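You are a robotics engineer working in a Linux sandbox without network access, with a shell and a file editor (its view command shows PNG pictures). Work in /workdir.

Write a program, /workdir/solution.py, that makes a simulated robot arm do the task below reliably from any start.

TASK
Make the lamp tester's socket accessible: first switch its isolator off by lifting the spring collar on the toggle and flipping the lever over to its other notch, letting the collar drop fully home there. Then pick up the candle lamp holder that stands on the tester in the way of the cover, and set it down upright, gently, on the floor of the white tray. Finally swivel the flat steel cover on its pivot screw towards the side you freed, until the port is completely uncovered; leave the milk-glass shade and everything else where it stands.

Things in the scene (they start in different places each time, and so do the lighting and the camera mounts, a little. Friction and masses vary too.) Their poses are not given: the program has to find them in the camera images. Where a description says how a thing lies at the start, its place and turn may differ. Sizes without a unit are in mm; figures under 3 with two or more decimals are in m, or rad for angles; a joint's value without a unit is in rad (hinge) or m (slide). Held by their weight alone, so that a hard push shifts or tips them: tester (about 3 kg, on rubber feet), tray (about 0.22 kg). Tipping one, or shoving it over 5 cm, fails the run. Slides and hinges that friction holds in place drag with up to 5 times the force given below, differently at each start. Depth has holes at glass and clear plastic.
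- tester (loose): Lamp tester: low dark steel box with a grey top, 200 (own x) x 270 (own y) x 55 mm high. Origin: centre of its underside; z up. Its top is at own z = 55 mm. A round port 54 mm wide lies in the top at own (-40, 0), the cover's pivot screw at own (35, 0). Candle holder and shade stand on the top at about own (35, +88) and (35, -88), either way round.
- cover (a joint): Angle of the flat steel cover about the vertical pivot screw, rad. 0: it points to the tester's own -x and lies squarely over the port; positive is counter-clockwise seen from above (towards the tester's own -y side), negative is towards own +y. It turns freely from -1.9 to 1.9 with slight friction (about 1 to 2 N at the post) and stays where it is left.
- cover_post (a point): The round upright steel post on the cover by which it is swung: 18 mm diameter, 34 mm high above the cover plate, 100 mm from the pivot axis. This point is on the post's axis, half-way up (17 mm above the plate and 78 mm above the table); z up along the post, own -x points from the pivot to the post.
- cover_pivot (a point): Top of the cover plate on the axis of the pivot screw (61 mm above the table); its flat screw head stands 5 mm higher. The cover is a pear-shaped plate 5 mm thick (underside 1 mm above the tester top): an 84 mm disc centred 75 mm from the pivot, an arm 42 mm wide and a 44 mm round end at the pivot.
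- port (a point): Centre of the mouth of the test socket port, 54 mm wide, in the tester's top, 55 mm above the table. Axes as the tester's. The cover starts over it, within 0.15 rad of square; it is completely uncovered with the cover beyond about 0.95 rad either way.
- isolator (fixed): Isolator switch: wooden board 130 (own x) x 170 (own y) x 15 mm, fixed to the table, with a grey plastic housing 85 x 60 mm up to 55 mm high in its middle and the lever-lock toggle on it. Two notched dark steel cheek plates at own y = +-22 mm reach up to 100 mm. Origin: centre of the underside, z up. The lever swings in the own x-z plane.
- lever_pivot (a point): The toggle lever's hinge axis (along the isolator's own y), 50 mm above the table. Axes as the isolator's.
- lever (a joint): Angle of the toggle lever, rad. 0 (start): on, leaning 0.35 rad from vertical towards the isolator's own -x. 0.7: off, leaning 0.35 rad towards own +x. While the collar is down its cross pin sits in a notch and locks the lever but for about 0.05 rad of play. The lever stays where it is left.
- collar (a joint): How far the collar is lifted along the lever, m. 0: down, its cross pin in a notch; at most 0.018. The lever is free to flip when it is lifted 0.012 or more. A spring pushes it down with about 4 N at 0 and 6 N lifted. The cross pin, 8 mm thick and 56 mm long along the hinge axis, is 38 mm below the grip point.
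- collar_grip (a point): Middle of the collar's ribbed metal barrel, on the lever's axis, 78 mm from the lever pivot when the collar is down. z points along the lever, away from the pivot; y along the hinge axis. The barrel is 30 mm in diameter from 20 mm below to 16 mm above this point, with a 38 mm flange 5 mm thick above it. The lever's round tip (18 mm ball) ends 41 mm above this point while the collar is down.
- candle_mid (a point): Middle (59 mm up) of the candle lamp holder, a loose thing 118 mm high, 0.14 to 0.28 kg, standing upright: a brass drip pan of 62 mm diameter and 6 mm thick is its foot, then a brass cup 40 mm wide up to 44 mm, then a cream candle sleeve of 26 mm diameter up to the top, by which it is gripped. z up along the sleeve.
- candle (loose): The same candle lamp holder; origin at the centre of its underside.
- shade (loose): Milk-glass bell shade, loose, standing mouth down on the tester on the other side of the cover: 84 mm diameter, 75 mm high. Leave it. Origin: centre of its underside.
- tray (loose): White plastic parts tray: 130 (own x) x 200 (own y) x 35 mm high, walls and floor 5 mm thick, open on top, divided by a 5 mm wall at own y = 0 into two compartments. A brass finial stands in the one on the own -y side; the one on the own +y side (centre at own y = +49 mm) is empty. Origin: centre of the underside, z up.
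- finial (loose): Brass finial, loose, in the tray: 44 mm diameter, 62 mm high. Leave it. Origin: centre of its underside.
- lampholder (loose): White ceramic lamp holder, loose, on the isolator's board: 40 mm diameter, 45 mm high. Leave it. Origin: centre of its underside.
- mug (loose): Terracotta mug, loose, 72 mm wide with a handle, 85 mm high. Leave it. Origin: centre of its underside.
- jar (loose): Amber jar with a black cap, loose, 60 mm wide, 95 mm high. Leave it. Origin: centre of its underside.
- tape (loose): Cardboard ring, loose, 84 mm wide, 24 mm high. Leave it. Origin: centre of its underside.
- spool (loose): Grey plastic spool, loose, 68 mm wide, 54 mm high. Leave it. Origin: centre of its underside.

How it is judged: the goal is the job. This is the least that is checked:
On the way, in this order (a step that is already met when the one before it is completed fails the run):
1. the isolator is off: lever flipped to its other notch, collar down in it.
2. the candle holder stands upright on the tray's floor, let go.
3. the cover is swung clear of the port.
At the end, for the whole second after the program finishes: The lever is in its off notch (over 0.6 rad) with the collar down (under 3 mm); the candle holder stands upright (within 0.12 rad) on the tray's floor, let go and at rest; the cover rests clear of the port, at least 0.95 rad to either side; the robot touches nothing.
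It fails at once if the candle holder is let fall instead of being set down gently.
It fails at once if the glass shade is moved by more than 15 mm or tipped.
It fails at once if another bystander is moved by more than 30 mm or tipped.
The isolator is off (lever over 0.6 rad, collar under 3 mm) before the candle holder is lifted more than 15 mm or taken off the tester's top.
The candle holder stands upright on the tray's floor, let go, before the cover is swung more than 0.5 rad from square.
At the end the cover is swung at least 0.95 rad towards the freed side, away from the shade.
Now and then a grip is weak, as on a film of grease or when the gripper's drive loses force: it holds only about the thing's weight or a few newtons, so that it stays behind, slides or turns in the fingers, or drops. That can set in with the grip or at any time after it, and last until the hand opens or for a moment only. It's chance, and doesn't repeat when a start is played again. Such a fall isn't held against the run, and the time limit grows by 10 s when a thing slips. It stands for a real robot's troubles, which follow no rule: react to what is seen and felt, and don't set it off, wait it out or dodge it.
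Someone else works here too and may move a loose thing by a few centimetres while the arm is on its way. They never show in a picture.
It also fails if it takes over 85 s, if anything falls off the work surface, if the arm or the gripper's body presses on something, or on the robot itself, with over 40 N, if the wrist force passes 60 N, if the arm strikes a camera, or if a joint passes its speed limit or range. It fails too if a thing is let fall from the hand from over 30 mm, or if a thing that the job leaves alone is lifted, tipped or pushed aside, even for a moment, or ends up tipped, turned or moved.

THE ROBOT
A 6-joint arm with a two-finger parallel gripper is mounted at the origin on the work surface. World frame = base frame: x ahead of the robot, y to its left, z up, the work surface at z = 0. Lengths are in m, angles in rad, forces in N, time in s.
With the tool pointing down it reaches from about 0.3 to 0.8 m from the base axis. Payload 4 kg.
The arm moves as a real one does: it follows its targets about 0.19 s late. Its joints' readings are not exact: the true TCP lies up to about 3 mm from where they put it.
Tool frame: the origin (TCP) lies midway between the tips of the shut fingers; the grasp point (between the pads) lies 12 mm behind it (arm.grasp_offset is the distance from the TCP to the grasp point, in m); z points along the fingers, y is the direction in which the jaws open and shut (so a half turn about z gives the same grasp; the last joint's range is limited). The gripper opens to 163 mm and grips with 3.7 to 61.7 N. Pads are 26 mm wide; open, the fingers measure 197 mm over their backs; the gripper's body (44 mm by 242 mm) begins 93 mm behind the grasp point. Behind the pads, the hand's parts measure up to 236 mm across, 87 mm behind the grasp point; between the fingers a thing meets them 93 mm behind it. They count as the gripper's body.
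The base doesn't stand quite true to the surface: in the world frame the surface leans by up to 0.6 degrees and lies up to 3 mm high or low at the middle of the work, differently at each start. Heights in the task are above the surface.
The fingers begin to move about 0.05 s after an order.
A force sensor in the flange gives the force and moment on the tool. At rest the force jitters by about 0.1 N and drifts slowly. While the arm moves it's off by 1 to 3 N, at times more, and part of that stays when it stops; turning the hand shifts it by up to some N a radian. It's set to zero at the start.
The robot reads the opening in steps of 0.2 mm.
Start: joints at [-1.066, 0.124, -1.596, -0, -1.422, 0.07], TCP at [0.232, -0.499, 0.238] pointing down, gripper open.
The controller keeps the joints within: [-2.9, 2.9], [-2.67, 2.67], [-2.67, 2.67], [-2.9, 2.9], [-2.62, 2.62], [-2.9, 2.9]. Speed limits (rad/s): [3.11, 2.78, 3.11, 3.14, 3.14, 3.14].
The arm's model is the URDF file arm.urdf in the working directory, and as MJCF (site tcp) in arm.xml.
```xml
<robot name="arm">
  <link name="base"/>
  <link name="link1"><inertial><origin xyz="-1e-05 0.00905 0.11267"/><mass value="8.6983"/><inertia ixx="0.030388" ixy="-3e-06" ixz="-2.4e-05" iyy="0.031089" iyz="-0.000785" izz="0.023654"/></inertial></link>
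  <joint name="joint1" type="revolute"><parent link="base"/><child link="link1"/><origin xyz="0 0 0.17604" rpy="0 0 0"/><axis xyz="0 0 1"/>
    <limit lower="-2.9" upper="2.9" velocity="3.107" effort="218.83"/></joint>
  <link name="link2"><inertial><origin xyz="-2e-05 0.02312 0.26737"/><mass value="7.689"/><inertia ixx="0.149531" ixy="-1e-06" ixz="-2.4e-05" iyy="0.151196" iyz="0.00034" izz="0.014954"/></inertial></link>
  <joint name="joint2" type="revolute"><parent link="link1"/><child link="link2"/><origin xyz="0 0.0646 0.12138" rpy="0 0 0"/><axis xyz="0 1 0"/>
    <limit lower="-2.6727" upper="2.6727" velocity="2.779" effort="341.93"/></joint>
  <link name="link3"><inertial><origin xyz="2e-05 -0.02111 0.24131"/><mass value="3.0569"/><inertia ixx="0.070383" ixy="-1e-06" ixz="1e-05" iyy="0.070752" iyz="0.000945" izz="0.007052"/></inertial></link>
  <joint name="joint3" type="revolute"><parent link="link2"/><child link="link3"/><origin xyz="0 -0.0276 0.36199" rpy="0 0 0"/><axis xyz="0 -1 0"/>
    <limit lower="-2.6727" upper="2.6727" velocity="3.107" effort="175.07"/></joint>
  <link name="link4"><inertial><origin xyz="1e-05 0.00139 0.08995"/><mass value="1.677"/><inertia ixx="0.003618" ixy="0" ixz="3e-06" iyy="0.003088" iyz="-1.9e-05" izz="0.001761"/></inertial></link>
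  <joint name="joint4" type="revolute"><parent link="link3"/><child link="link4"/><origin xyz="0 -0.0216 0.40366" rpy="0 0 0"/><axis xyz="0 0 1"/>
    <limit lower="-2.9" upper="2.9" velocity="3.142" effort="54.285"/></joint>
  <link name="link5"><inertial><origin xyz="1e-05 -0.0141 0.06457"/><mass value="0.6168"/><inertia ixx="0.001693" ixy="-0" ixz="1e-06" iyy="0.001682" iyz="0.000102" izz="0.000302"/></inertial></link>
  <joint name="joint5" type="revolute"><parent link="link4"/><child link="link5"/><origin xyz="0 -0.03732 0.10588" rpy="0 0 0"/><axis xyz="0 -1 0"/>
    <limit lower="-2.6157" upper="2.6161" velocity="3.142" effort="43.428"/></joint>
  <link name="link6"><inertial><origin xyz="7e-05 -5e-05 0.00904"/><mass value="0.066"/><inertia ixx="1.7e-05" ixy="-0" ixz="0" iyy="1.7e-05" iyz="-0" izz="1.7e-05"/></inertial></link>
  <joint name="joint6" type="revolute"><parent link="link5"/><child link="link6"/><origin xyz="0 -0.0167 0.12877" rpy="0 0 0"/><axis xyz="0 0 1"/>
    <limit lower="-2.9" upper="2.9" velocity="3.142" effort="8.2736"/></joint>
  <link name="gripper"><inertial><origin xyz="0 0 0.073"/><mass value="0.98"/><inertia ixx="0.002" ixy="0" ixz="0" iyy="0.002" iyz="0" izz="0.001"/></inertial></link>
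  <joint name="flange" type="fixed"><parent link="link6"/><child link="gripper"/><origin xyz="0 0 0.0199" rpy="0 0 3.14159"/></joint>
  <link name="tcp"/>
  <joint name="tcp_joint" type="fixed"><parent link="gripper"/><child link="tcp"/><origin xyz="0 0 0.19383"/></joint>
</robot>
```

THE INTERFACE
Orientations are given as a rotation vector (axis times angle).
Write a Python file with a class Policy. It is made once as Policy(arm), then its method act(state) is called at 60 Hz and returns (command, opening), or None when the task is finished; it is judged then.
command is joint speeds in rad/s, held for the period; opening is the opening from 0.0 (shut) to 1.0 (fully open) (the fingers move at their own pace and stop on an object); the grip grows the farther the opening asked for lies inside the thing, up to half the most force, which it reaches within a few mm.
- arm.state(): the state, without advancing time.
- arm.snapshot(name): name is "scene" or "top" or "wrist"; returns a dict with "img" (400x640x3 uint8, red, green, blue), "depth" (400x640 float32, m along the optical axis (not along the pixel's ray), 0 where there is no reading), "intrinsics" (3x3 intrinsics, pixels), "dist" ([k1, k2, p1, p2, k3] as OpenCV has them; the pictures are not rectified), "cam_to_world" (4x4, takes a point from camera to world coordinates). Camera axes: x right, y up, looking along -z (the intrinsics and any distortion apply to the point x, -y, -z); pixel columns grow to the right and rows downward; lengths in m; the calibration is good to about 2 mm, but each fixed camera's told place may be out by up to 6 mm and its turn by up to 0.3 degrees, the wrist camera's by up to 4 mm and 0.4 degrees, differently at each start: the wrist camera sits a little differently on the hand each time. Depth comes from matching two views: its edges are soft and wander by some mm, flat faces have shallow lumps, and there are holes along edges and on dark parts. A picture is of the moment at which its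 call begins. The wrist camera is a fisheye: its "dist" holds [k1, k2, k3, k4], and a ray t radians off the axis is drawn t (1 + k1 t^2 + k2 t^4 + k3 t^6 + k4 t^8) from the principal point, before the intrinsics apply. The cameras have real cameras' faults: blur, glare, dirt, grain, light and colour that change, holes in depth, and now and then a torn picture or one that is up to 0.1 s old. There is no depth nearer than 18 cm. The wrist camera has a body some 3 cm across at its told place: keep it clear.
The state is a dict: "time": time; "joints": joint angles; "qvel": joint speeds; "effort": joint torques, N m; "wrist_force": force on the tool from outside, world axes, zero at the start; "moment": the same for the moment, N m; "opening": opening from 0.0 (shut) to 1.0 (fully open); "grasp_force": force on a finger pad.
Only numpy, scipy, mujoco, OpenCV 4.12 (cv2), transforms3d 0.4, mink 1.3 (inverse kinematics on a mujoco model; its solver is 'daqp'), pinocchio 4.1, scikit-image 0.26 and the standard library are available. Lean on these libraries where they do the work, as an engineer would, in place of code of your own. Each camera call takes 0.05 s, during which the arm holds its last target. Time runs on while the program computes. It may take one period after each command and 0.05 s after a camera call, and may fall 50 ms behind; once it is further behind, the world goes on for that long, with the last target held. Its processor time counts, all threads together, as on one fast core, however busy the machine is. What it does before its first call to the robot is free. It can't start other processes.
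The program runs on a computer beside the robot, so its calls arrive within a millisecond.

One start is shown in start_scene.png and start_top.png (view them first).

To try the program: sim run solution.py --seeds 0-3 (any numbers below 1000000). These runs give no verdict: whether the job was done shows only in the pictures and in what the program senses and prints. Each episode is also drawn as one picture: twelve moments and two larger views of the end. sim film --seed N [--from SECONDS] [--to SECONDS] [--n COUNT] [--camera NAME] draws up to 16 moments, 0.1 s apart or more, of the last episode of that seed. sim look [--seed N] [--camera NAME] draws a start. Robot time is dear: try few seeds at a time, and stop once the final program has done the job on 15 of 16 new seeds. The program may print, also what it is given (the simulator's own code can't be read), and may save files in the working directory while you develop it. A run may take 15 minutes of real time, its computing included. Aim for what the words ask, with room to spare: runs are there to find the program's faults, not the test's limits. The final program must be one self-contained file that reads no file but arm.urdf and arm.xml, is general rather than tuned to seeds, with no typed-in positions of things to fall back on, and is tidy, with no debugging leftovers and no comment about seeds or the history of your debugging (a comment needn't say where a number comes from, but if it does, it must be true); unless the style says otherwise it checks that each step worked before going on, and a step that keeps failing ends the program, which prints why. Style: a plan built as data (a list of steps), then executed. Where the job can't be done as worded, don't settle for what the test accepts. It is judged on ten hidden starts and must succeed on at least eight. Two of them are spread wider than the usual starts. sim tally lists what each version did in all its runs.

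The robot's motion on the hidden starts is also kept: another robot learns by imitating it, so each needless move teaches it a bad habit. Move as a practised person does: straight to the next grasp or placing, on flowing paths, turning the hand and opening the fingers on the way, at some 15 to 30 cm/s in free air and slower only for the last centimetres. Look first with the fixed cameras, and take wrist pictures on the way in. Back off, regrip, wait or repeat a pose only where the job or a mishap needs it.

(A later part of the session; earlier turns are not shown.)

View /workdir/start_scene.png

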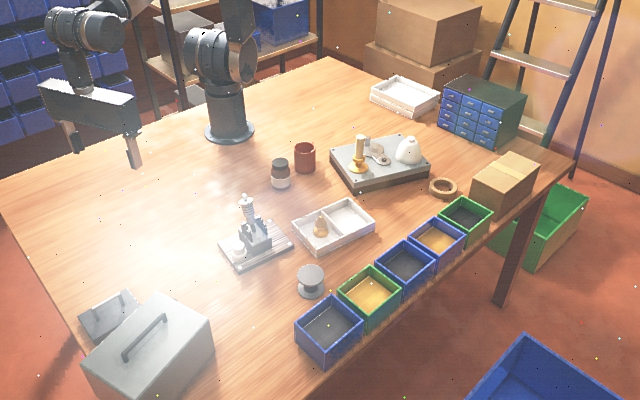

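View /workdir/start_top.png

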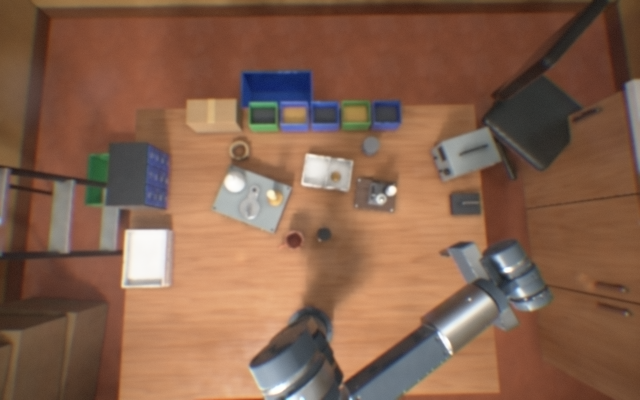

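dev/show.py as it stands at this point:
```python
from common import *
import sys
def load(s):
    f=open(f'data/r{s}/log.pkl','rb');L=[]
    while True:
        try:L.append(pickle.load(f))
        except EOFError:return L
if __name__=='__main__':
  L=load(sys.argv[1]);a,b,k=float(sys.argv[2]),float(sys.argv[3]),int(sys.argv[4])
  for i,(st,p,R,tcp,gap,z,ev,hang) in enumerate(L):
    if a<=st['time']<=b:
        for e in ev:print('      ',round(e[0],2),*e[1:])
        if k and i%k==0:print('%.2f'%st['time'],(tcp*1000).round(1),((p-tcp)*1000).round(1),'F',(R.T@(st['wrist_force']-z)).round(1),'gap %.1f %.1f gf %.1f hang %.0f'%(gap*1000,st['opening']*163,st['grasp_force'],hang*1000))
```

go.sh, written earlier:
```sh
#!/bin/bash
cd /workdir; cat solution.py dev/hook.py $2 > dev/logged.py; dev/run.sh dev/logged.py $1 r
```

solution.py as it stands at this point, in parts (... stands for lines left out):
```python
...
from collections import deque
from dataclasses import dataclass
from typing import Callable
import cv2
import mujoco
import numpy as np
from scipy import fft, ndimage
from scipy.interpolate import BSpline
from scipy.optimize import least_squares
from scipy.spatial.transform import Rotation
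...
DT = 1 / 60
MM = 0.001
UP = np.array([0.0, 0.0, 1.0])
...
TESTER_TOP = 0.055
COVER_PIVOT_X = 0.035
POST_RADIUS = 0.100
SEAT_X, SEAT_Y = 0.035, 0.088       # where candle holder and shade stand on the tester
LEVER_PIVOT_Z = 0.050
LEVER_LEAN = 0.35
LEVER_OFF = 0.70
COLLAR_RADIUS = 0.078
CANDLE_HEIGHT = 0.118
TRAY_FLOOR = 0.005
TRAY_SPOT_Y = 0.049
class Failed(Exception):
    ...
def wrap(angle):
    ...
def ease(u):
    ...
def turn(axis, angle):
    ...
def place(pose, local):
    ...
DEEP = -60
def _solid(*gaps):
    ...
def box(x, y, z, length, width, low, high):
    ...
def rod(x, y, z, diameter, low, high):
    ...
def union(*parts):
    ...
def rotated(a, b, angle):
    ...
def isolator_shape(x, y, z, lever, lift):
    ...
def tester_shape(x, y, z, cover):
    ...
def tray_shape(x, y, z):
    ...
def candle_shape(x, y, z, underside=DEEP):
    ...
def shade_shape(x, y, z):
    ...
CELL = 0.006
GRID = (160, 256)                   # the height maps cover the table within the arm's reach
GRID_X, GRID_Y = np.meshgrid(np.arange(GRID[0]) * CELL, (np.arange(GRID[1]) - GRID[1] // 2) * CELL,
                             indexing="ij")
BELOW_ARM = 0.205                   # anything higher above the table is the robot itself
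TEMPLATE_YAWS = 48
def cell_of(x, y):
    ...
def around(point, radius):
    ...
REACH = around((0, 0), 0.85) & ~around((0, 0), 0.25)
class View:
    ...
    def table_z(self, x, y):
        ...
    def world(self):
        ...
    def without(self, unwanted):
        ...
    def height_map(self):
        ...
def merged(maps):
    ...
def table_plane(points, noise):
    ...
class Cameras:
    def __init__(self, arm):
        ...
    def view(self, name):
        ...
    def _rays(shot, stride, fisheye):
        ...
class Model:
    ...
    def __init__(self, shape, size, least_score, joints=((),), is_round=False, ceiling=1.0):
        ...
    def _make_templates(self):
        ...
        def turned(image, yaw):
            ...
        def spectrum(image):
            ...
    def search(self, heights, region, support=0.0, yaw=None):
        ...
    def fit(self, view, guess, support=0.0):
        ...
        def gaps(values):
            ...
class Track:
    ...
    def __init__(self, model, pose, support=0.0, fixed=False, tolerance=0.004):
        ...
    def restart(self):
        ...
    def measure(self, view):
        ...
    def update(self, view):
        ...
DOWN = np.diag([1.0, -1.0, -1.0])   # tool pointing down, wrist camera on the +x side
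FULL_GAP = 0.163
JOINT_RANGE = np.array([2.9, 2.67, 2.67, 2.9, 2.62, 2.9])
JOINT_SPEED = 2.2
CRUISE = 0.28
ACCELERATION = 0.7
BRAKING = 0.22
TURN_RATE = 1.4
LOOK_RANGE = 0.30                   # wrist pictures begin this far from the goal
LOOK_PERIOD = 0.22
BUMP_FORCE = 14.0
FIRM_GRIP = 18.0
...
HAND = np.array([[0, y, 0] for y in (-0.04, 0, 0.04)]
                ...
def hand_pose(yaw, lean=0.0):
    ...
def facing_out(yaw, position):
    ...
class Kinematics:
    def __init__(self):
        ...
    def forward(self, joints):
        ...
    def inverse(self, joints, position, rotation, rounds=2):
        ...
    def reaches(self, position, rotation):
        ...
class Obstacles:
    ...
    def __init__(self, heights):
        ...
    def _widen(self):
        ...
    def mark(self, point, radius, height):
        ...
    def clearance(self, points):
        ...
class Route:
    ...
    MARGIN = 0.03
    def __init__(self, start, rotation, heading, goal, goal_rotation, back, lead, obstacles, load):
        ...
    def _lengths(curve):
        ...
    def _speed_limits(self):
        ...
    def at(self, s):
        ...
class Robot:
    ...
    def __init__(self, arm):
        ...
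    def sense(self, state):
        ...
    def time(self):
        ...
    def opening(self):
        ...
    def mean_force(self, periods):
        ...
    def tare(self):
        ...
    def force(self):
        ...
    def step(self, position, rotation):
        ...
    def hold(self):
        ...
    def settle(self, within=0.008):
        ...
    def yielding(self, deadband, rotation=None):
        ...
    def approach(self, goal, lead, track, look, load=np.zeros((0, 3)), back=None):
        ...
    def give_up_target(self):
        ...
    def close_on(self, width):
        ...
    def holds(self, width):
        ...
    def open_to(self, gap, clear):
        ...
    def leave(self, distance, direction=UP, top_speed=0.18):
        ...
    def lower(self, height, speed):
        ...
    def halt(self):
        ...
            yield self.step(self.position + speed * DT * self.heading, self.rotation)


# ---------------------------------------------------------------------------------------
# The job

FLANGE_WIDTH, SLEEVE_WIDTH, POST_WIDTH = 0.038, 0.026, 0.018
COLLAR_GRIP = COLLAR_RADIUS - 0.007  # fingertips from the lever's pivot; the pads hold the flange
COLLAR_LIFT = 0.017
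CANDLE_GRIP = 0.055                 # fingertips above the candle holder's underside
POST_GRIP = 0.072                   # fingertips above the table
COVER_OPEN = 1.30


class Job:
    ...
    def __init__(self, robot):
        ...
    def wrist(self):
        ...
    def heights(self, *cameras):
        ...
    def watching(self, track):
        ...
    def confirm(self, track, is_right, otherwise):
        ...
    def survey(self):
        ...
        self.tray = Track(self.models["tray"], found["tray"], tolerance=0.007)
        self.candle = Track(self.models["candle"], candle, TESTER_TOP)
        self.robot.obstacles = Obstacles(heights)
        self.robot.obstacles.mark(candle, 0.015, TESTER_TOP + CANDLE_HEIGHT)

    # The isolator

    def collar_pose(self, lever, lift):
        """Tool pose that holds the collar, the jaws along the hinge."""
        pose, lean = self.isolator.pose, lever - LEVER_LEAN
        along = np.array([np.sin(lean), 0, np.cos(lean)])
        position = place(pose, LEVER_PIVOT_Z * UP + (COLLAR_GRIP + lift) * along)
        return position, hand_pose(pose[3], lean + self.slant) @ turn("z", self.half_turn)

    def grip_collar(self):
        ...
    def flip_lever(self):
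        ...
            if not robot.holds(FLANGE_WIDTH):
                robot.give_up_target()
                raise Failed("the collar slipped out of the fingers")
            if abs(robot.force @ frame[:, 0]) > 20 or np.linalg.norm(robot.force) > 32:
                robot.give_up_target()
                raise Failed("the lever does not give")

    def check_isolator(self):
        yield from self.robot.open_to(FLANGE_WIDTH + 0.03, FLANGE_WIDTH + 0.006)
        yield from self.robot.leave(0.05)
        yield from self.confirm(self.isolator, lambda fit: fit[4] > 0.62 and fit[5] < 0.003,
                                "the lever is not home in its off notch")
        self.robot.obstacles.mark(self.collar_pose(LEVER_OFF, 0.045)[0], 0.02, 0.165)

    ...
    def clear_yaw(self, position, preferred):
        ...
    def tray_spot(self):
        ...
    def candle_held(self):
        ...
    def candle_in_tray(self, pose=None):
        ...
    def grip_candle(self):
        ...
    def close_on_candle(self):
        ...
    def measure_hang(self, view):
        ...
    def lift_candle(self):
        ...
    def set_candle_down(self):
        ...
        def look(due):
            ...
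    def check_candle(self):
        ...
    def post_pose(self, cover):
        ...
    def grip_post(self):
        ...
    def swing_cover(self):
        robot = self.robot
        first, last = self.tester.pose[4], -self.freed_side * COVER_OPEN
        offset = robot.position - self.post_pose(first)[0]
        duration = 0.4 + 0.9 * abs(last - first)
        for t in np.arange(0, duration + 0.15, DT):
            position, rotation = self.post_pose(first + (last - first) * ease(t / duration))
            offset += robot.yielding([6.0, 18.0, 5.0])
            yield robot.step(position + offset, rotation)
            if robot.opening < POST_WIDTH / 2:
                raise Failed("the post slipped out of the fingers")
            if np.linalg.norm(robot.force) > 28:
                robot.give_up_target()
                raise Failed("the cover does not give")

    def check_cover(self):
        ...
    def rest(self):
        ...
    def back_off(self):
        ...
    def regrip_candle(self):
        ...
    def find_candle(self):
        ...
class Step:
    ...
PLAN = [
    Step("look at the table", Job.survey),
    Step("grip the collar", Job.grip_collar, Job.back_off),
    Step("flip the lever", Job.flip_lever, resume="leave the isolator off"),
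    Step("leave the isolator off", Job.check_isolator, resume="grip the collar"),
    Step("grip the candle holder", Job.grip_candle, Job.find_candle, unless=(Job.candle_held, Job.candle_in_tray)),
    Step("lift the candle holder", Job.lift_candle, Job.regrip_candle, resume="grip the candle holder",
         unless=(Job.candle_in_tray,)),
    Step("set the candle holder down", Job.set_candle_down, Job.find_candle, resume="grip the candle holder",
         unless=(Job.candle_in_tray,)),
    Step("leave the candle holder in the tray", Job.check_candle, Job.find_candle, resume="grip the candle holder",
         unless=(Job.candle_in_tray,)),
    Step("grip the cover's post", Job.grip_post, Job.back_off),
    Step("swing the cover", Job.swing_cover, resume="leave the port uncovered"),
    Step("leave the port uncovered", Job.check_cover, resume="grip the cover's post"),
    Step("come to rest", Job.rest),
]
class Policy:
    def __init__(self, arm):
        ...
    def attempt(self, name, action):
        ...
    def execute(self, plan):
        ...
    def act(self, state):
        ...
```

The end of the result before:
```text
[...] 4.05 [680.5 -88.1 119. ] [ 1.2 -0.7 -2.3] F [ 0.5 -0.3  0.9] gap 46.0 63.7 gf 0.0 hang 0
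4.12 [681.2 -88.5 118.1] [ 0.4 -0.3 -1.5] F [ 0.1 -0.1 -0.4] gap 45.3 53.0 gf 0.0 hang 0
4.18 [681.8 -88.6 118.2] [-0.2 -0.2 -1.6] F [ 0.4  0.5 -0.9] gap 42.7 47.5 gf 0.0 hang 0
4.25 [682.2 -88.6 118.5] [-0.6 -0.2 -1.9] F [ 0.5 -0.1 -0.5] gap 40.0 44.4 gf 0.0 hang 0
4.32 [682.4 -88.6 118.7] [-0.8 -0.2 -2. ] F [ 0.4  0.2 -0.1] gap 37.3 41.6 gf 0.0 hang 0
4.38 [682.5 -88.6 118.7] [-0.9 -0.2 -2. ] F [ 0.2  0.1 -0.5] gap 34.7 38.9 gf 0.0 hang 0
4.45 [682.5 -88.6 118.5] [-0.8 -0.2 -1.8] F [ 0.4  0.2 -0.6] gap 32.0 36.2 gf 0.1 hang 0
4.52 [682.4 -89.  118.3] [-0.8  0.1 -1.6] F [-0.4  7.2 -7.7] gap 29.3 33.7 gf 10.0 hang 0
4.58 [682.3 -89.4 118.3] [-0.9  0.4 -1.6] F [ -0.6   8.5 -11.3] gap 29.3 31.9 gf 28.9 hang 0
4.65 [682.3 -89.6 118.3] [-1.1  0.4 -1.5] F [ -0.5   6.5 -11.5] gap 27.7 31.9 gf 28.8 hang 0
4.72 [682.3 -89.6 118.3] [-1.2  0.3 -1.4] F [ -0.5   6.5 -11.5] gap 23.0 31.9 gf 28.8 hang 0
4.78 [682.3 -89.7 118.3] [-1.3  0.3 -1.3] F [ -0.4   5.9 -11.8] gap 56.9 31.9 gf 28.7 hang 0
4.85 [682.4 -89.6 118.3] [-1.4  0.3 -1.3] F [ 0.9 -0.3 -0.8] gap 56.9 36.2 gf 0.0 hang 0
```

```bash
cd /workdir; cat > dev/ed.py <<'E'
class Ed:
    def __init__(s): s.s=open('solution.py').read()
    def rep(s,a,b):
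        assert s.s.count(a)==1,(s.s.count(a),a)
        s.s=s.s.replace(a,b)
    def cut(s,a,b,new):
        i=s.s.index(a);j=s.s.index(b,i);s.s=s.s[:i]+new+s.s[j:]
    def save(s): open('solution.py','w').write(s.s)
E
cat > dev/e1.py <<'E'
from ed import *
e=Ed()
e.rep("COLLAR_GRIP = COLLAR_RADIUS - 0.007  # fingertips from the lever's pivot; the pads hold the flange\n","FLANGE_RADIUS = COLLAR_RADIUS + 0.0185  # middle of the collar's flange from the lever's pivot\nFLANGE_GRIP = 0.014                 # fingertips below that point\n")
e.cut("    def collar_pose(","    def check_isolator",'''    def lever_point(self, lever, radius):
        lean = lever - LEVER_LEAN
        return place(self.isolator.pose, [radius * np.sin(lean), 0, LEVER_PIVOT_Z + radius * np.cos(lean)])

    def grip_collar(self):
        """Pinch the collar's flange along the hinge axis, so that it can rock between the pads."""
        robot, track = self.robot, self.isolator
        half_turn = facing_out(track.pose[3], track.pose)

        def goal():
            yaw, lever, lift = track.pose[3:]
            return self.lever_point(lever, FLANGE_RADIUS + lift) - FLANGE_GRIP * UP, hand_pose(yaw + half_turn)

        robot.gap = FLANGE_WIDTH + 0.03
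        yield from robot.approach(goal, 0.05, track, self.watching(track))
        yield from robot.close_on(FLANGE_WIDTH)

    def flip_lever(self):
        """Lift the collar, swing the lever over and lower the collar, in one movement."""
        robot = self.robot
        yaw, first, first_lift = self.isolator.pose[3:]
        offset = robot.tcp - self.lever_point(first, FLANGE_RADIUS + first_lift)
        lift_time, swing_time, lower_time = 0.5, 0.4 + 1.0 * abs(LEVER_OFF - first), 0.5
        lower_start = lift_time + 0.9 * swing_time
        for t in np.arange(0, lower_start + lower_time + 0.15, DT):
            lever = first + (LEVER_OFF - first) * ease((t - lift_time) / swing_time)
            lift = (first_lift + (COLLAR_LIFT - first_lift) * ease(t / lift_time)
                    - COLLAR_LIFT * ease((t - lower_start) / lower_time))
            frame = hand_pose(yaw, lever - LEVER_LEAN)
            offset += robot.yielding([12.0, 4.0, 14.0], frame)
            yield robot.step(self.lever_point(lever, FLANGE_RADIUS + lift) + offset, robot.rotation)
            if not robot.holds(FLANGE_WIDTH):
                robot.give_up_target()
                raise Failed("the collar slipped out of the fingers")
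            if abs(robot.force @ frame[:, 0]) > 22 or np.linalg.norm(robot.force) > 32:
                robot.give_up_target()
                raise Failed("the lever does not give")

''')
e.rep("self.collar_pose(LEVER_OFF, 0.045)[0]","self.lever_point(LEVER_OFF, COLLAR_RADIUS + 0.035)")
e.rep("yield from self.robot.leave(0.05)","yield from self.robot.leave(0.04)")
e.rep("offset = robot.position - self.post_pose(first)[0]","offset = robot.tcp - self.post_pose(first)[0]")
e.save()
E
python dev/e1.py; time dev/go.sh 4-11
```

```text
seed 4: ran (24.23 s, 0.4 s of it while the program computed)
  peaks (forces smoothed over 0.04 s; joint_speed as a share of its limit): {'wrist_N': 15.77, 'joint_speed': 0.44}
  printed:
      0.0 s  done: look at the table
      5.0 s  done: grip the collar
      7.1 s  done: flip the lever
      7.8 s  done: leave the isolator off
     11.1 s  done: grip the candle holder
     11.5 s  done: lift the candle holder
     15.5 s  done: set the candle holder down
     16.3 s  done: leave the candle holder in the tray
     20.2 s  done: grip the cover's post
     21.9 s  done: swing the cover
     22.5 s  done: leave the port uncovered
     22.9 s  done: come to rest
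seed 5: ran (28.39 s, 0.26 s of it while the program computed)
  peaks (forces smoothed over 0.04 s; joint_speed as a share of its limit): {'wrist_N': 24.9, 'joint_speed': 0.41}
  printed:
      0.0 s  done: look at the table
      4.6 s  could not grip the collar: it was moved at the last moment
      5.5 s  done: recover
      7.3 s  done: grip the collar
      9.5 s  done: flip the lever
     10.1 s  done: leave the isolator off
     15.1 s  done: grip the candle holder
     15.5 s  done: lift the candle holder
     19.9 s  done: set the candle holder down
     20.7 s  done: leave the candle holder in the tray
     24.2 s  done: grip the cover's post
     26.0 s  done: swing the cover
     26.6 s  done: leave the port uncovered
     27.1 s  done: come to rest
seed 6: ran (24.25 s, 0.32 s of it while the program computed)
  peaks (forces smoothed over 0.04 s; joint_speed as a share of its limit): {'wrist_N': 14.96, 'joint_speed': 0.44}
  printed:
      0.0 s  done: look at the table
      5.6 s  done: grip the collar
      7.8 s  done: flip the lever
      8.4 s  done: leave the isolator off
     12.7 s  done: grip the candle holder
     13.1 s  done: lift the candle holder
     16.1 s  done: set the candle holder down
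     16.9 s  done: leave the candle holder in the tray
     20.2 s  done: grip the cover's post
     21.9 s  done: swing the cover
     22.5 s  done: leave the port uncovered
     22.9 s  done: come to rest
seed 7: ran (26.89 s, 0.21 s of it while the program computed)
  peaks (forces smoothed over 0.04 s; joint_speed as a share of its limit): {'wrist_N': 15.68, 'joint_speed': 0.45}
  printed:
      0.0 s  done: look at the table
      4.6 s  done: grip the collar
      6.8 s  done: flip the lever
      7.4 s  done: leave the isolator off
     11.2 s  done: grip the candle holder
     11.6 s  done: lift the candle holder
     17.1 s  done: set the candle holder down
     17.9 s  done: leave the candle holder in the tray
     22.8 s  done: grip the cover's post
     24.5 s  done: swing the cover
     25.1 s  done: leave the port uncovered
     25.6 s  done: come to rest
seed 8: ran (21.22 s, 0.26 s of it while the program computed)
  peaks (forces smoothed over 0.04 s; joint_speed as a share of its limit): {'wrist_N': 17.31, 'joint_speed': 0.45}
  printed:
      0.0 s  done: look at the table
      3.1 s  done: grip the collar
      5.3 s  done: flip the lever
      5.9 s  done: leave the isolator off
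     10.0 s  done: grip the candle holder
     10.4 s  done: lift the candle holder
     13.3 s  done: set the candle holder down
     14.1 s  done: leave the candle holder in the tray
     17.1 s  done: grip the cover's post
     18.9 s  done: swing the cover
     19.5 s  done: leave the port uncovered
     19.9 s  done: come to rest
seed 9: ran (25.23 s)
  peaks (forces smoothed over 0.04 s; joint_speed as a share of its limit): {'wrist_N': 20.98, 'joint_speed': 0.41}
  printed:
      0.0 s  done: look at the table
      4.7 s  done: grip the collar
      6.8 s  done: flip the lever
      7.5 s  done: leave the isolator off
     11.2 s  done: grip the candle holder
     11.6 s  done: lift the candle holder
     16.4 s  done: set the candle holder down
     17.2 s  done: leave the candle holder in the tray
     21.1 s  done: grip the cover's post
     22.9 s  done: swing the cover
     23.5 s  done: leave the port uncovered
     23.9 s  done: come to rest
seed 10: ran (26.37 s, 0.17 s of it while the program computed)
  peaks (forces smoothed over 0.04 s; joint_speed as a share of its limit): {'wrist_N': 18.51, 'joint_speed': 0.41}
  printed:
      0.0 s  done: look at the table
      4.8 s  done: grip the collar
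      7.0 s  done: flip the lever
      7.6 s  done: leave the isolator off
     11.0 s  done: grip the candle holder
     11.4 s  done: lift the candle holder
     17.0 s  done: set the candle holder down
     17.8 s  done: leave the candle holder in the tray
     22.2 s  done: grip the cover's post
     24.0 s  done: swing the cover
     24.6 s  done: leave the port uncovered
     25.1 s  done: come to rest
seed 11: ran (23.91 s, 0.19 s of it while the program computed)
  peaks (forces smoothed over 0.04 s; joint_speed as a share of its limit): {'wrist_N': 19.19, 'joint_speed': 0.35}
  printed:
      0.0 s  done: look at the table
      3.3 s  done: grip the collar
      5.4 s  done: flip the lever
      6.1 s  done: leave the isolator off
     10.9 s  done: grip the candle holder
     11.3 s  done: lift the candle holder
     14.8 s  done: set the candle holder down
     15.6 s  done: leave the candle holder in the tray
     19.9 s  done: grip the cover's post
     21.5 s  done: swing the cover
     22.2 s  done: leave the port uncovered
     22.6 s  done: come to rest
seed 4 drawn, picture: /workdir/pics/film_29_4.png
seed 5 drawn, picture: /workdir/pics/film_29_5.png
seed 6 drawn, picture: /workdir/pics/film_29_6.png
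seed 7 drawn, picture: /workdir/pics/film_29_7.png
seed 8 drawn, picture: /workdir/pics/film_29_8.png
seed 9 drawn, picture: /workdir/pics/film_29_9.png
seed 10 drawn, picture: /workdir/pics/film_29_10.png
seed 11 drawn, picture: /workdir/pics/film_29_11.png
8 run

real	2m25.426s
user	0m0.095s
sys	0m0.122s
```

```bash
cd /workdir; python dev/show.py 5 0 10.2 9; cat > dev/summ.py <<'E'
from show import *
for s in sys.argv[1:]:
    L=load(s);print('== seed',s);runs=[]
    for st,p,R,tcp,gap,z,ev,hang in L:
        for t,n,r in ev:
            if not runs or runs[-1][0]!=n or t-runs[-1][1][-1][0]>1.5:runs.append((n,[]))
            runs[-1][1].append((t,r))
    for n,v in runs:
        g=[r for t,r in v if r is not None]
        print('  ',n[:6],'%.1f'%v[0][0],' '.join('-' if r is None else '%.0f'%(1000*np.linalg.norm(r[:3]-g[-1][:3])) for t,r in v),'|',g[-1][3:].round(3) if g else '')
    gr=[];on=False
    for st,p,R,tcp,gap,z,ev,hang in L:
        h=gap<st['opening']*.163-.008 and st['grasp_force']>.5
        if h and not on:gr.append([])
        if h:gr[-1].append((st['time'],st['grasp_force'],st['opening']*163,np.linalg.norm(st['wrist_force']-z),hang*1000))
        on=h
    for g in gr:
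        g=np.array(g);print('   grip t %.1f-%.1f gf %.0f-%.0f open %.1f-%.1f Fmax %.0f at %.1f hang %.0f-%.0f'%(g[0,0],g[-1,0],g[:,1].min(),g[:,1].max(),g[:,2].min(),g[:,2].max(),g[:,3].max(),g[g[:,3].argmax(),0],g[-1,4],g[:,4].max()))
E
python dev/summ.py 2 3 4 5 6 7 8 9 10 11
```

```text
0.00 [ 231.5 -498.4  237.7] [0. 0. 0.] F [0. 0. 0.] gap 163.0 163.0 gf 0.0 hang 0
0.51 [ 231.4 -498.4  237.7] [ 2.8  8.3 -0.3] F [-0.1 -0.2  0.2] gap 68.0 153.8 gf 0.0 hang 0
0.66 [ 233.1 -492.7  237.5] [ 8.9 25.8 -0.9] F [ 1.9  0.6 -0.1] gap 68.0 125.6 gf 0.0 hang 0
0.81 [ 240.  -472.2  236.8] [14.3 42.4 -1.4] F [-0.2 -0.1  0.8] gap 68.0 96.2 gf 0.0 hang 0
0.96 [ 251.2 -439.4  236.5] [16.4 49.4 -2.5] F [-0.8  0.5 -0.2] gap 68.0 70.9 gf 0.0 hang 0
1.11 [ 264.1 -400.8  235.8] [16.6 50.7 -3.1] F [ 0.4  2.1 -1.5] gap 68.0 68.1 gf 0.0 hang 0
1.26 [ 277.9 -361.8  234.6] [16.1 51.6 -3.3] F [-0.4  1.1 -0.3] gap 68.0 68.1 gf 0.0 hang 0
1.41 [ 291.7 -322.5  233.2] [15.6 52.1 -3.2] F [2.7 0.1 0.2] gap 68.0 68.1 gf 0.0 hang 0
1.56 [ 305.  -282.7  231.8] [15.6 52.1 -3.1] F [ 1.  -0.6  1.3] gap 68.0 68.1 gf 0.0 hang 0
1.71 [ 318.3 -242.9  230.4] [15.5 52.1 -3.1] F [0.7 1.3 0.3] gap 68.0 68.1 gf 0.0 hang 0
1.86 [ 331.7 -203.1  229. ] [15.4 52.2 -3.1] F [ 0.8  0.4 -0.2] gap 68.0 68.1 gf 0.0 hang 0
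2.01 [ 345.  -163.3  227.6] [15.3 52.2 -3. ] F [ 0.6  0.4 -1. ] gap 68.0 68.1 gf 0.0 hang 0
2.16 [ 358.  -123.4  226.3] [15.5 52.1 -3. ] F [ 0.9  0.3 -0.6] gap 68.0 68.1 gf 0.0 hang 0
2.31 [369.4 -83.3 224.9] [17.4 51.9 -2.9] F [ 1.3  2.5 -0.4] gap 68.0 68.1 gf 0.0 hang 0
2.46 [381.3 -43.7 222.1] [18.8 52.1 -1.5] F [ 0.4  2.7 -1. ] gap 68.0 68.1 gf 0.0 hang 0
2.61 [394.7  -4.1 221.1] [18.6 52.3 -1.8] F [ 0.6  0.7 -0.6] gap 68.0 68.1 gf 0.0 hang 0
2.76 [407.9  35.5 219.9] [18.7 52.6 -2. ] F [0.9 1.3 0.3] gap 68.0 68.1 gf 0.0 hang 0
2.91 [421.1  75.1 218.6] [18.7 52.8 -2.1] F [0.9 1.3 0.1] gap 68.0 68.1 gf 0.0 hang 0
3.06 [434.3 114.8 217.5] [18.8 52.9 -2.3] F [1.1 1.6 0.1] gap 68.0 68.1 gf 0.0 hang 0
       3.21 isolator_shape [ 0.57    0.39    0.0017 -0.5236  0.42    0.    ]
3.21 [447.5 154.5 216.3] [19.4 52.5 -2.3] F [ 1.4  1.4 -1.9] gap 68.0 68.1 gf 0.0 hang 0
3.41 [463.6 198.9 214.6] [30.5 34.9  1. ] F [-2.   2.8  0.5] gap 68.0 68.1 gf 0.0 hang 0
       3.44 isolator_shape [ 0.5661  0.3898  0.0018 -0.5619 -0.0054 -0.0172]
3.61 [491.2 231.3 216.6] [22.1 34.5 -3.1] F [-0.9  1.7 -0.4] gap 68.0 68.1 gf 0.0 hang 0
       3.67 isolator_shape [ 0.5681  0.3899  0.0017 -0.5428  0.42    0.    ]
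3.81 [511.8 265.4 214.3] [15.8 37.1 -3.5] F [-0.1  1.3  0.8] gap 68.0 68.1 gf 0.0 hang 0
       3.91 isolator_shape [ 0.5664  0.3914  0.0017 -0.5603  0.      0.    ]
4.01 [527.4 303.3 212.6] [13.6 35.2 -2.7] F [0.8 0.5 0.1] gap 68.0 68.1 gf 0.0 hang 0
       4.14 isolator_shape [ 0.5655  0.392   0.0017 -0.562  -0.0351 -0.0207]
4.21 [540.7 340.4 210.9] [ 9.3 31.3 -5.5] F [ 0.7  1.4 -0.9] gap 68.0 68.1 gf 0.0 hang 0
4.36 [548.  365.9 207. ] [  4.4  30.  -19.2] F [ 0.5  1.4 -1.4] gap 68.0 68.1 gf 0.0 hang 0
       4.38 isolator_shape [ 0.5654  0.3911  0.0017 -0.5558 -0.0004 -0.0008]
4.56 [550.9 391.7 189.9] [ -0.9   9.5 -26.2] F [-0.5  1.4 -0.7] gap 68.0 68.1 gf 0.0 hang 0
       4.61 isolator_shape [ 0.5647  0.3912  0.0017 -0.5636 -0.0004 -0.0009]
4.76 [550.6 400.5 167.9] [-1.2  1.  -8.8] F [-0.8  0.8  0.2] gap 93.1 72.3 gf 0.0 hang 0
4.91 [549.7 401.  162. ] [-0.2  0.5  2.6] F [-0.7  1.7  0.4] gap 93.1 91.4 gf 0.0 hang 0
5.06 [549.3 400.9 162.7] [ 0.2  0.6 19.1] F [-0.6  0.9  0.1] gap 93.1 93.1 gf 0.0 hang 0
5.21 [549.1 400.9 175.4] [ 0.4  0.6 24.5] F [ 0.   2.  -0.1] gap 93.1 93.1 gf 0.0 hang 0
5.36 [550.3 402.1 196.1] [-0.8 -0.6 21.5] F [-0.5  0.7  0.8] gap 93.1 93.1 gf 0.0 hang 0
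5.51 [550.3 402.2 214. ] [-0.8 -0.7 11.1] F [-0.4  2.1 -0.2] gap 93.1 93.1 gf 0.0 hang 0
5.66 [550.5 402.4 223.8] [-2.5 -0.  -5.5] F [-0.3  2.2  0.3] gap 68.0 86.4 gf 0.0 hang 0
       5.78 isolator_shape [ 0.5644  0.3905  0.0018 -0.5644 -0.001  -0.0007]
5.86 [548.9 404.1 218.3] [ -5.5   1.2 -21.8] F [ 0.   1.5 -1.8] gap 68.0 68.4 gf 0.0 hang 0
       6.01 isolator_shape [ 0.5646  0.3902  0.0018 -0.5686 -0.0009 -0.0007]
6.01 [544.8 405.3 202.8] [ -5.2   2.3 -24. ] F [-0.   2.  -0.3] gap 68.0 68.1 gf 0.0 hang 0
6.21 [540.1 407.5 182.3] [ -2.4   0.7 -22.1] F [-0.3  2.  -0.4] gap 68.0 68.1 gf 0.0 hang 0
       6.24 isolator_shape [ 0.5645  0.3903  0.0017 -0.5691 -0.0019 -0.0007]
6.41 [538.2 408.5 162.6] [ -1.1  -0.3 -18.9] F [-0.1  1.7 -0.3] gap 68.0 68.1 gf 0.0 hang 0
6.56 [537.9 408.6 148.7] [ -1.   -0.5 -16.4] F [ 0.3  2.7 -0.2] gap 68.0 68.1 gf 0.0 hang 0
6.71 [537.3 408.3 136.2] [-0.5 -0.2 -8.7] F [-0.   1.6 -0.5] gap 68.0 68.1 gf 0.0 hang 0
6.86 [537.  408.2 129.8] [-0.3 -0.1 -2.3] F [-0.5  1.4  0.4] gap 46.0 61.4 gf 0.0 hang 0
7.01 [537.4 408.6 129. ] [-0.6 -0.5 -1.5] F [-0.3 -0.2 -0.2] gap 40.7 45.4 gf 0.0 hang 0
7.16 [537.4 408.6 128.9] [-0.7 -0.6 -1.4] F [-0.2  0.1 -0.3] gap 34.7 38.9 gf 0.0 hang 0
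7.31 [537.4 408.7 128.8] [0. 0. 0.] F [-0.1  0.3 -1.5] gap 23.0 37.1 gf 30.8 hang 0
7.46 [537.4 408.7 128.7] [-1.1  0.7  3.7] F [-0.7  0.5 -5.4] gap 23.0 37.1 gf 30.9 hang 0
7.61 [536.9 408.8 129.3] [-2.8  2.  10.3] F [ 6.6 -3.6  2.4] gap 23.0 37.1 gf 30.9 hang 0
7.76 [535.5 409.7 133.6] [-3.1  2.2 11.3] F [ 7.9 -4.   3.1] gap 23.0 37.1 gf 30.9 hang 0
7.91 [533.8 410.7 139.5] [-0.   0.3  6.6] F [ 7.4 -2.5  4. ] gap 23.0 37.1 gf 30.8 hang 0
8.06 [533.4 410.9 141.9] [ 7.3 -4.3  6.7] F [ 0.6 -4.4  7.1] gap 23.0 37.1 gf 30.9 hang 0
8.21 [536.8 409.1 147.2] [15.  -9.5  4. ] F [-1.1  1.3  7.6] gap 23.0 37.1 gf 30.8 hang 0
8.36 [548.  402.  150.8] [ 17.1 -11.    1.6] F [-1.6  1.1  7.6] gap 23.0 37.1 gf 30.8 hang 0
8.51 [561.7 393.5 152.6] [ 16.8 -11.   -1.4] F [-3.3  3.2  7. ] gap 23.0 37.1 gf 30.9 hang 0
8.66 [575.3 385.  152. ] [14.3 -9.5 -3.4] F [-3.9  2.5  6.5] gap 23.0 37.1 gf 30.9 hang 0
8.81 [586.8 377.8 149.7] [ 9.8 -6.8 -3.7] F [-4.3  2.2  5.9] gap 23.0 37.1 gf 30.8 hang 0
8.96 [594.5 372.9 147.2] [ 2.3 -2.1 -5.5] F [-4.8  0.8  5.2] gap 23.0 37.1 gf 30.8 hang 0
9.11 [596.6 371.8 144.5] [-1.9  0.4 -9.9] F [-5.   3.5  4.8] gap 23.0 37.1 gf 30.8 hang 0
9.26 [596.7 371.8 140.1] [ -3.5   1.3 -10.3] F [-4.4  4.3  3.8] gap 23.0 37.1 gf 30.8 hang 0
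9.41 [596. 372. 135.] [-2.9  1.1 -5.6] F [-8.6  0.8  2.6] gap 23.0 37.1 gf 30.9 hang 0
9.56 [596.3 372.6 134. ] [-3.2  0.5 -4.5] F [ 0.4 -0.2 -1.3] gap 68.0 41.4 gf 0.0 hang 0
9.71 [596.5 372.9 133.5] [-3.4  0.2  3. ] F [ 0.3 -0.5 -0.7] gap 68.0 64.6 gf 0.0 hang 0
9.86 [593.6 372.3 133.7] [-0.5  0.8 25.1] F [ 0.4 -0.4  0.1] gap 68.0 67.9 gf 0.0 hang 0
10.01 [591.8 371.9 149.9] [ 1.3  1.2 35.9] F [-0.  -0.   0.2] gap 68.0 68.1 gf 0.0 hang 0
       10.14 isolator_shape [ 0.5643  0.3906  0.0015 -0.5639  0.7036 -0.0003]
== seed 2
   isolat 2.1 2 3 2 2 2 1 0 | [-0.712 -0.005  0.   ]
   isolat 7.7 0 | [-0.718  0.703 -0.   ]
   candle 8.3 5 8 - - 1 1 0 | [0.]
   tray_s 11.9 - 6 6 5 5 4 1 0 | [-0.264]
   candle 15.7 0 | [0.]
   tester 16.9 2 2 1 1 0 1 0 | [-0.015 -0.087]
   tester 21.8 0 | [-0.027  1.237]
   grip t 4.6-6.9 gf 31-34 open 33.7-33.9 Fmax 16 at 5.8 hang 0-0
   grip t 10.8-14.9 gf 23-31 open 25.3-25.5 Fmax 5 at 10.9 hang 55-57
   grip t 19.3-21.1 gf 31-31 open 17.3-17.3 Fmax 20 at 19.6 hang 55-55
== seed 3
   isolat 0.5 1 2 2 1 1 1 0 0 | [-0.831 -0.011  0.   ]
   isolat 6.2 0 | [-0.841  0.682 -0.   ]
   candle 7.3 - 2 2 1 1 0 0 | [0.]
   tray_s 10.9 4 2 1 1 1 1 0 0 | [0.004]
   candle 14.9 0 | [0.]
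   tester 16.0 3 1 1 1 1 1 0 | [-0.293 -0.135]
   tester 20.7 0 | [-0.357 -1.251]
   grip t 3.1-5.5 gf 31-31 open 36.0-36.0 Fmax 9 at 3.9 hang 0-0
   grip t 9.8-14.1 gf 31-31 open 25.3-25.3 Fmax 9 at 14.1 hang 56-57
   grip t 18.4-20.0 gf 31-31 open 17.3-17.3 Fmax 24 at 18.8 hang 56-56
== seed 4
   isolat 2.0 2 1 1 1 1 0 0 | [-0.618 -0.    -0.   ]
   isolat 7.8 0 | [-0.62   0.687  0.   ]
   candle 8.5 - - - - 0 0 0 | [0.]
   tray_s 12.1 - 1 0 0 0 0 0 0 0 | [-0.026]
   candle 16.3 0 | [0.]
   tester 17.8 1 2 2 1 1 1 0 | [0.063 0.119]
   tester 22.5 0 | [0.043 1.292]
   grip t 4.9-7.1 gf 31-31 open 37.1-37.1 Fmax 17 at 5.8 hang 0-0
   grip t 11.1-15.5 gf 31-31 open 25.3-25.3 Fmax 7 at 15.5 hang 56-56
   grip t 20.2-21.8 gf 31-31 open 17.3-17.3 Fmax 13 at 20.6 hang 56-56
== seed 5
   isolat 3.2 6 2 4 2 2 1 1 0 0 0 | [-0.569 -0.002 -0.001]
   isolat 10.1 0 | [-0.564  0.704 -0.   ]
   candle 12.6 3 2 2 1 1 0 0 | [0.]
   tray_s 16.1 - 1 4 5 1 1 0 0 0 0 | [-0.204]
   candle 20.7 0 | [0.]
   tester 21.8 3 3 1 2 1 1 0 | [-0.052 -0.079]
   tester 26.6 0 | [-0.052  1.302]
   grip t 7.2-9.4 gf 31-31 open 37.1-37.1 Fmax 16 at 8.3 hang 0-0
   grip t 15.1-19.9 gf 31-31 open 25.3-25.3 Fmax 10 at 19.9 hang 56-57
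   grip t 24.1-26.0 gf 31-31 open 17.3-17.3 Fmax 25 at 25.6 hang 56-56
== seed 6
   isolat 3.1 3 2 1 1 1 0 0 | [-0.126  0.004 -0.001]
   isolat 8.4 0 | [-0.131  0.711 -0.   ]
   candle 10.1 3 1 1 1 0 1 0 | [0.]
   tray_s 13.4 2 2 2 1 1 1 0 0 | [0.271]
   candle 16.9 0 | [0.]
   tester 17.8 2 2 2 2 1 1 0 | [-0.098 -0.08 ]
   tester 22.5 0 | [-0.094 -1.295]
   grip t 5.5-7.7 gf 31-31 open 37.1-37.1 Fmax 11 at 6.5 hang 0-0
   grip t 12.6-16.1 gf 31-31 open 25.3-25.3 Fmax 9 at 16.1 hang 56-56
   grip t 20.1-21.9 gf 31-31 open 17.3-17.3 Fmax 16 at 20.6 hang 56-56
== seed 7
   isolat 2.2 1 1 1 1 1 0 0 | [ 0.637 -0.008 -0.001]
   isolat 7.4 0 | [ 0.65   0.704 -0.001]
   candle 8.6 2 1 1 1 1 0 0 | [0.]
   tray_s 12.1 - - - 6 3 5 2 3 1 1 0 0 | [-0.185]
   candle 17.9 0 | [0.]
   tester 20.3 1 1 1 1 1 0 0 | [-0.127  0.038]
   tester 25.1 0 | [-0.073 -1.275]
   grip t 4.6-6.8 gf 31-31 open 37.1-37.1 Fmax 14 at 5.2 hang 0-0
   grip t 11.1-17.1 gf 31-31 open 25.3-25.3 Fmax 7 at 17.1 hang 57-57
   grip t 22.7-24.5 gf 31-31 open 17.3-17.3 Fmax 16 at 23.7 hang 57-57
== seed 8
   isolat 0.4 4 3 2 2 1 1 1 0 | [-0.255  0.001 -0.   ]
   isolat 5.9 0 | [-0.229  0.704  0.   ]
   candle 7.4 3 3 2 1 1 0 0 | [0.]
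   tray_s 10.6 3 2 2 2 1 1 0 | [-0.213]
   candle 14.1 0 | [0.]
   tester 14.6 2 2 1 2 1 1 0 | [ 0.166 -0.051]
   tester 19.5 0 | [0.161 1.255]
   grip t 3.0-5.2 gf 31-31 open 37.1-37.1 Fmax 14 at 3.6 hang 0-0
   grip t 9.9-13.3 gf 31-31 open 25.3-25.3 Fmax 9 at 13.3 hang 56-57
   grip t 17.0-18.8 gf 31-31 open 17.3-17.3 Fmax 16 at 17.5 hang 56-56
== seed 9
   isolat 1.8 3 1 1 1 1 1 0 | [ 0.595  0.002 -0.001]
   isolat 7.5 0 | [ 0.62   0.706 -0.   ]
   candle 8.6 - - 1 1 0 0 0 | [0.]
   tray_s 12.1 - 40 7 4 4 3 3 3 2 0 | [-0.315]
   candle 17.2 0 | [0.]
   tester 18.7 3 2 1 1 2 1 0 | [-0.139  0.004]
   tester 23.5 0 | [-0.109  1.267]
   grip t 4.6-6.8 gf 31-31 open 37.1-37.1 Fmax 13 at 5.4 hang 0-0
   grip t 11.1-16.4 gf 31-31 open 25.3-25.3 Fmax 7 at 16.4 hang 56-56
   grip t 21.1-22.8 gf 31-31 open 17.3-17.3 Fmax 22 at 22.5 hang 56-56
== seed 10
   isolat 1.8 14 3 2 1 1 1 0 | [ 0.852 -0.004 -0.   ]
   isolat 7.6 0 | [ 0.851  0.706 -0.   ]
   candle 8.5 3 2 1 1 0 0 0 | [0.]
   tray_s 12.0 - - 5 4 3 3 3 2 1 2 1 2 0 | [-0.132]
   candle 17.8 0 | [0.]
   tester 19.7 2 2 1 1 1 0 1 0 | [ 0.158 -0.034]
   tester 24.6 0 | [0.145 1.251]
   grip t 4.8-7.0 gf 31-31 open 37.1-37.1 Fmax 16 at 6.9 hang 0-0
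   grip t 11.0-17.0 gf 31-31 open 25.3-25.3 Fmax 8 at 17.0 hang 55-56
   grip t 22.2-24.0 gf 31-31 open 17.3-17.3 Fmax 14 at 22.5 hang 55-55
== seed 11
   isolat 0.3 1 1 1 1 1 1 0 0 | [-0.414 -0.009 -0.001]
   isolat 6.1 0 | [-0.393  0.695 -0.001]
   candle 8.3 - - - - 0 0 0 | [0.]
   tray_s 11.9 - 3 2 2 1 1 1 0 | [-0.001]
   candle 15.6 0 | [0.]
   tester 16.6 4 5 5 5 4 4 3 2 3 3 0 | [-0.688 -0.122]
   tester 22.2 0 | [-0.688 -1.297]
   grip t 3.2-5.4 gf 31-31 open 37.1-37.1 Fmax 13 at 4.0 hang 0-0
   grip t 10.9-14.8 gf 31-31 open 25.3-25.3 Fmax 7 at 14.8 hang 57-57
   grip t 19.9-21.5 gf 31-31 open 17.3-17.3 Fmax 17 at 20.4 hang 57-57
```

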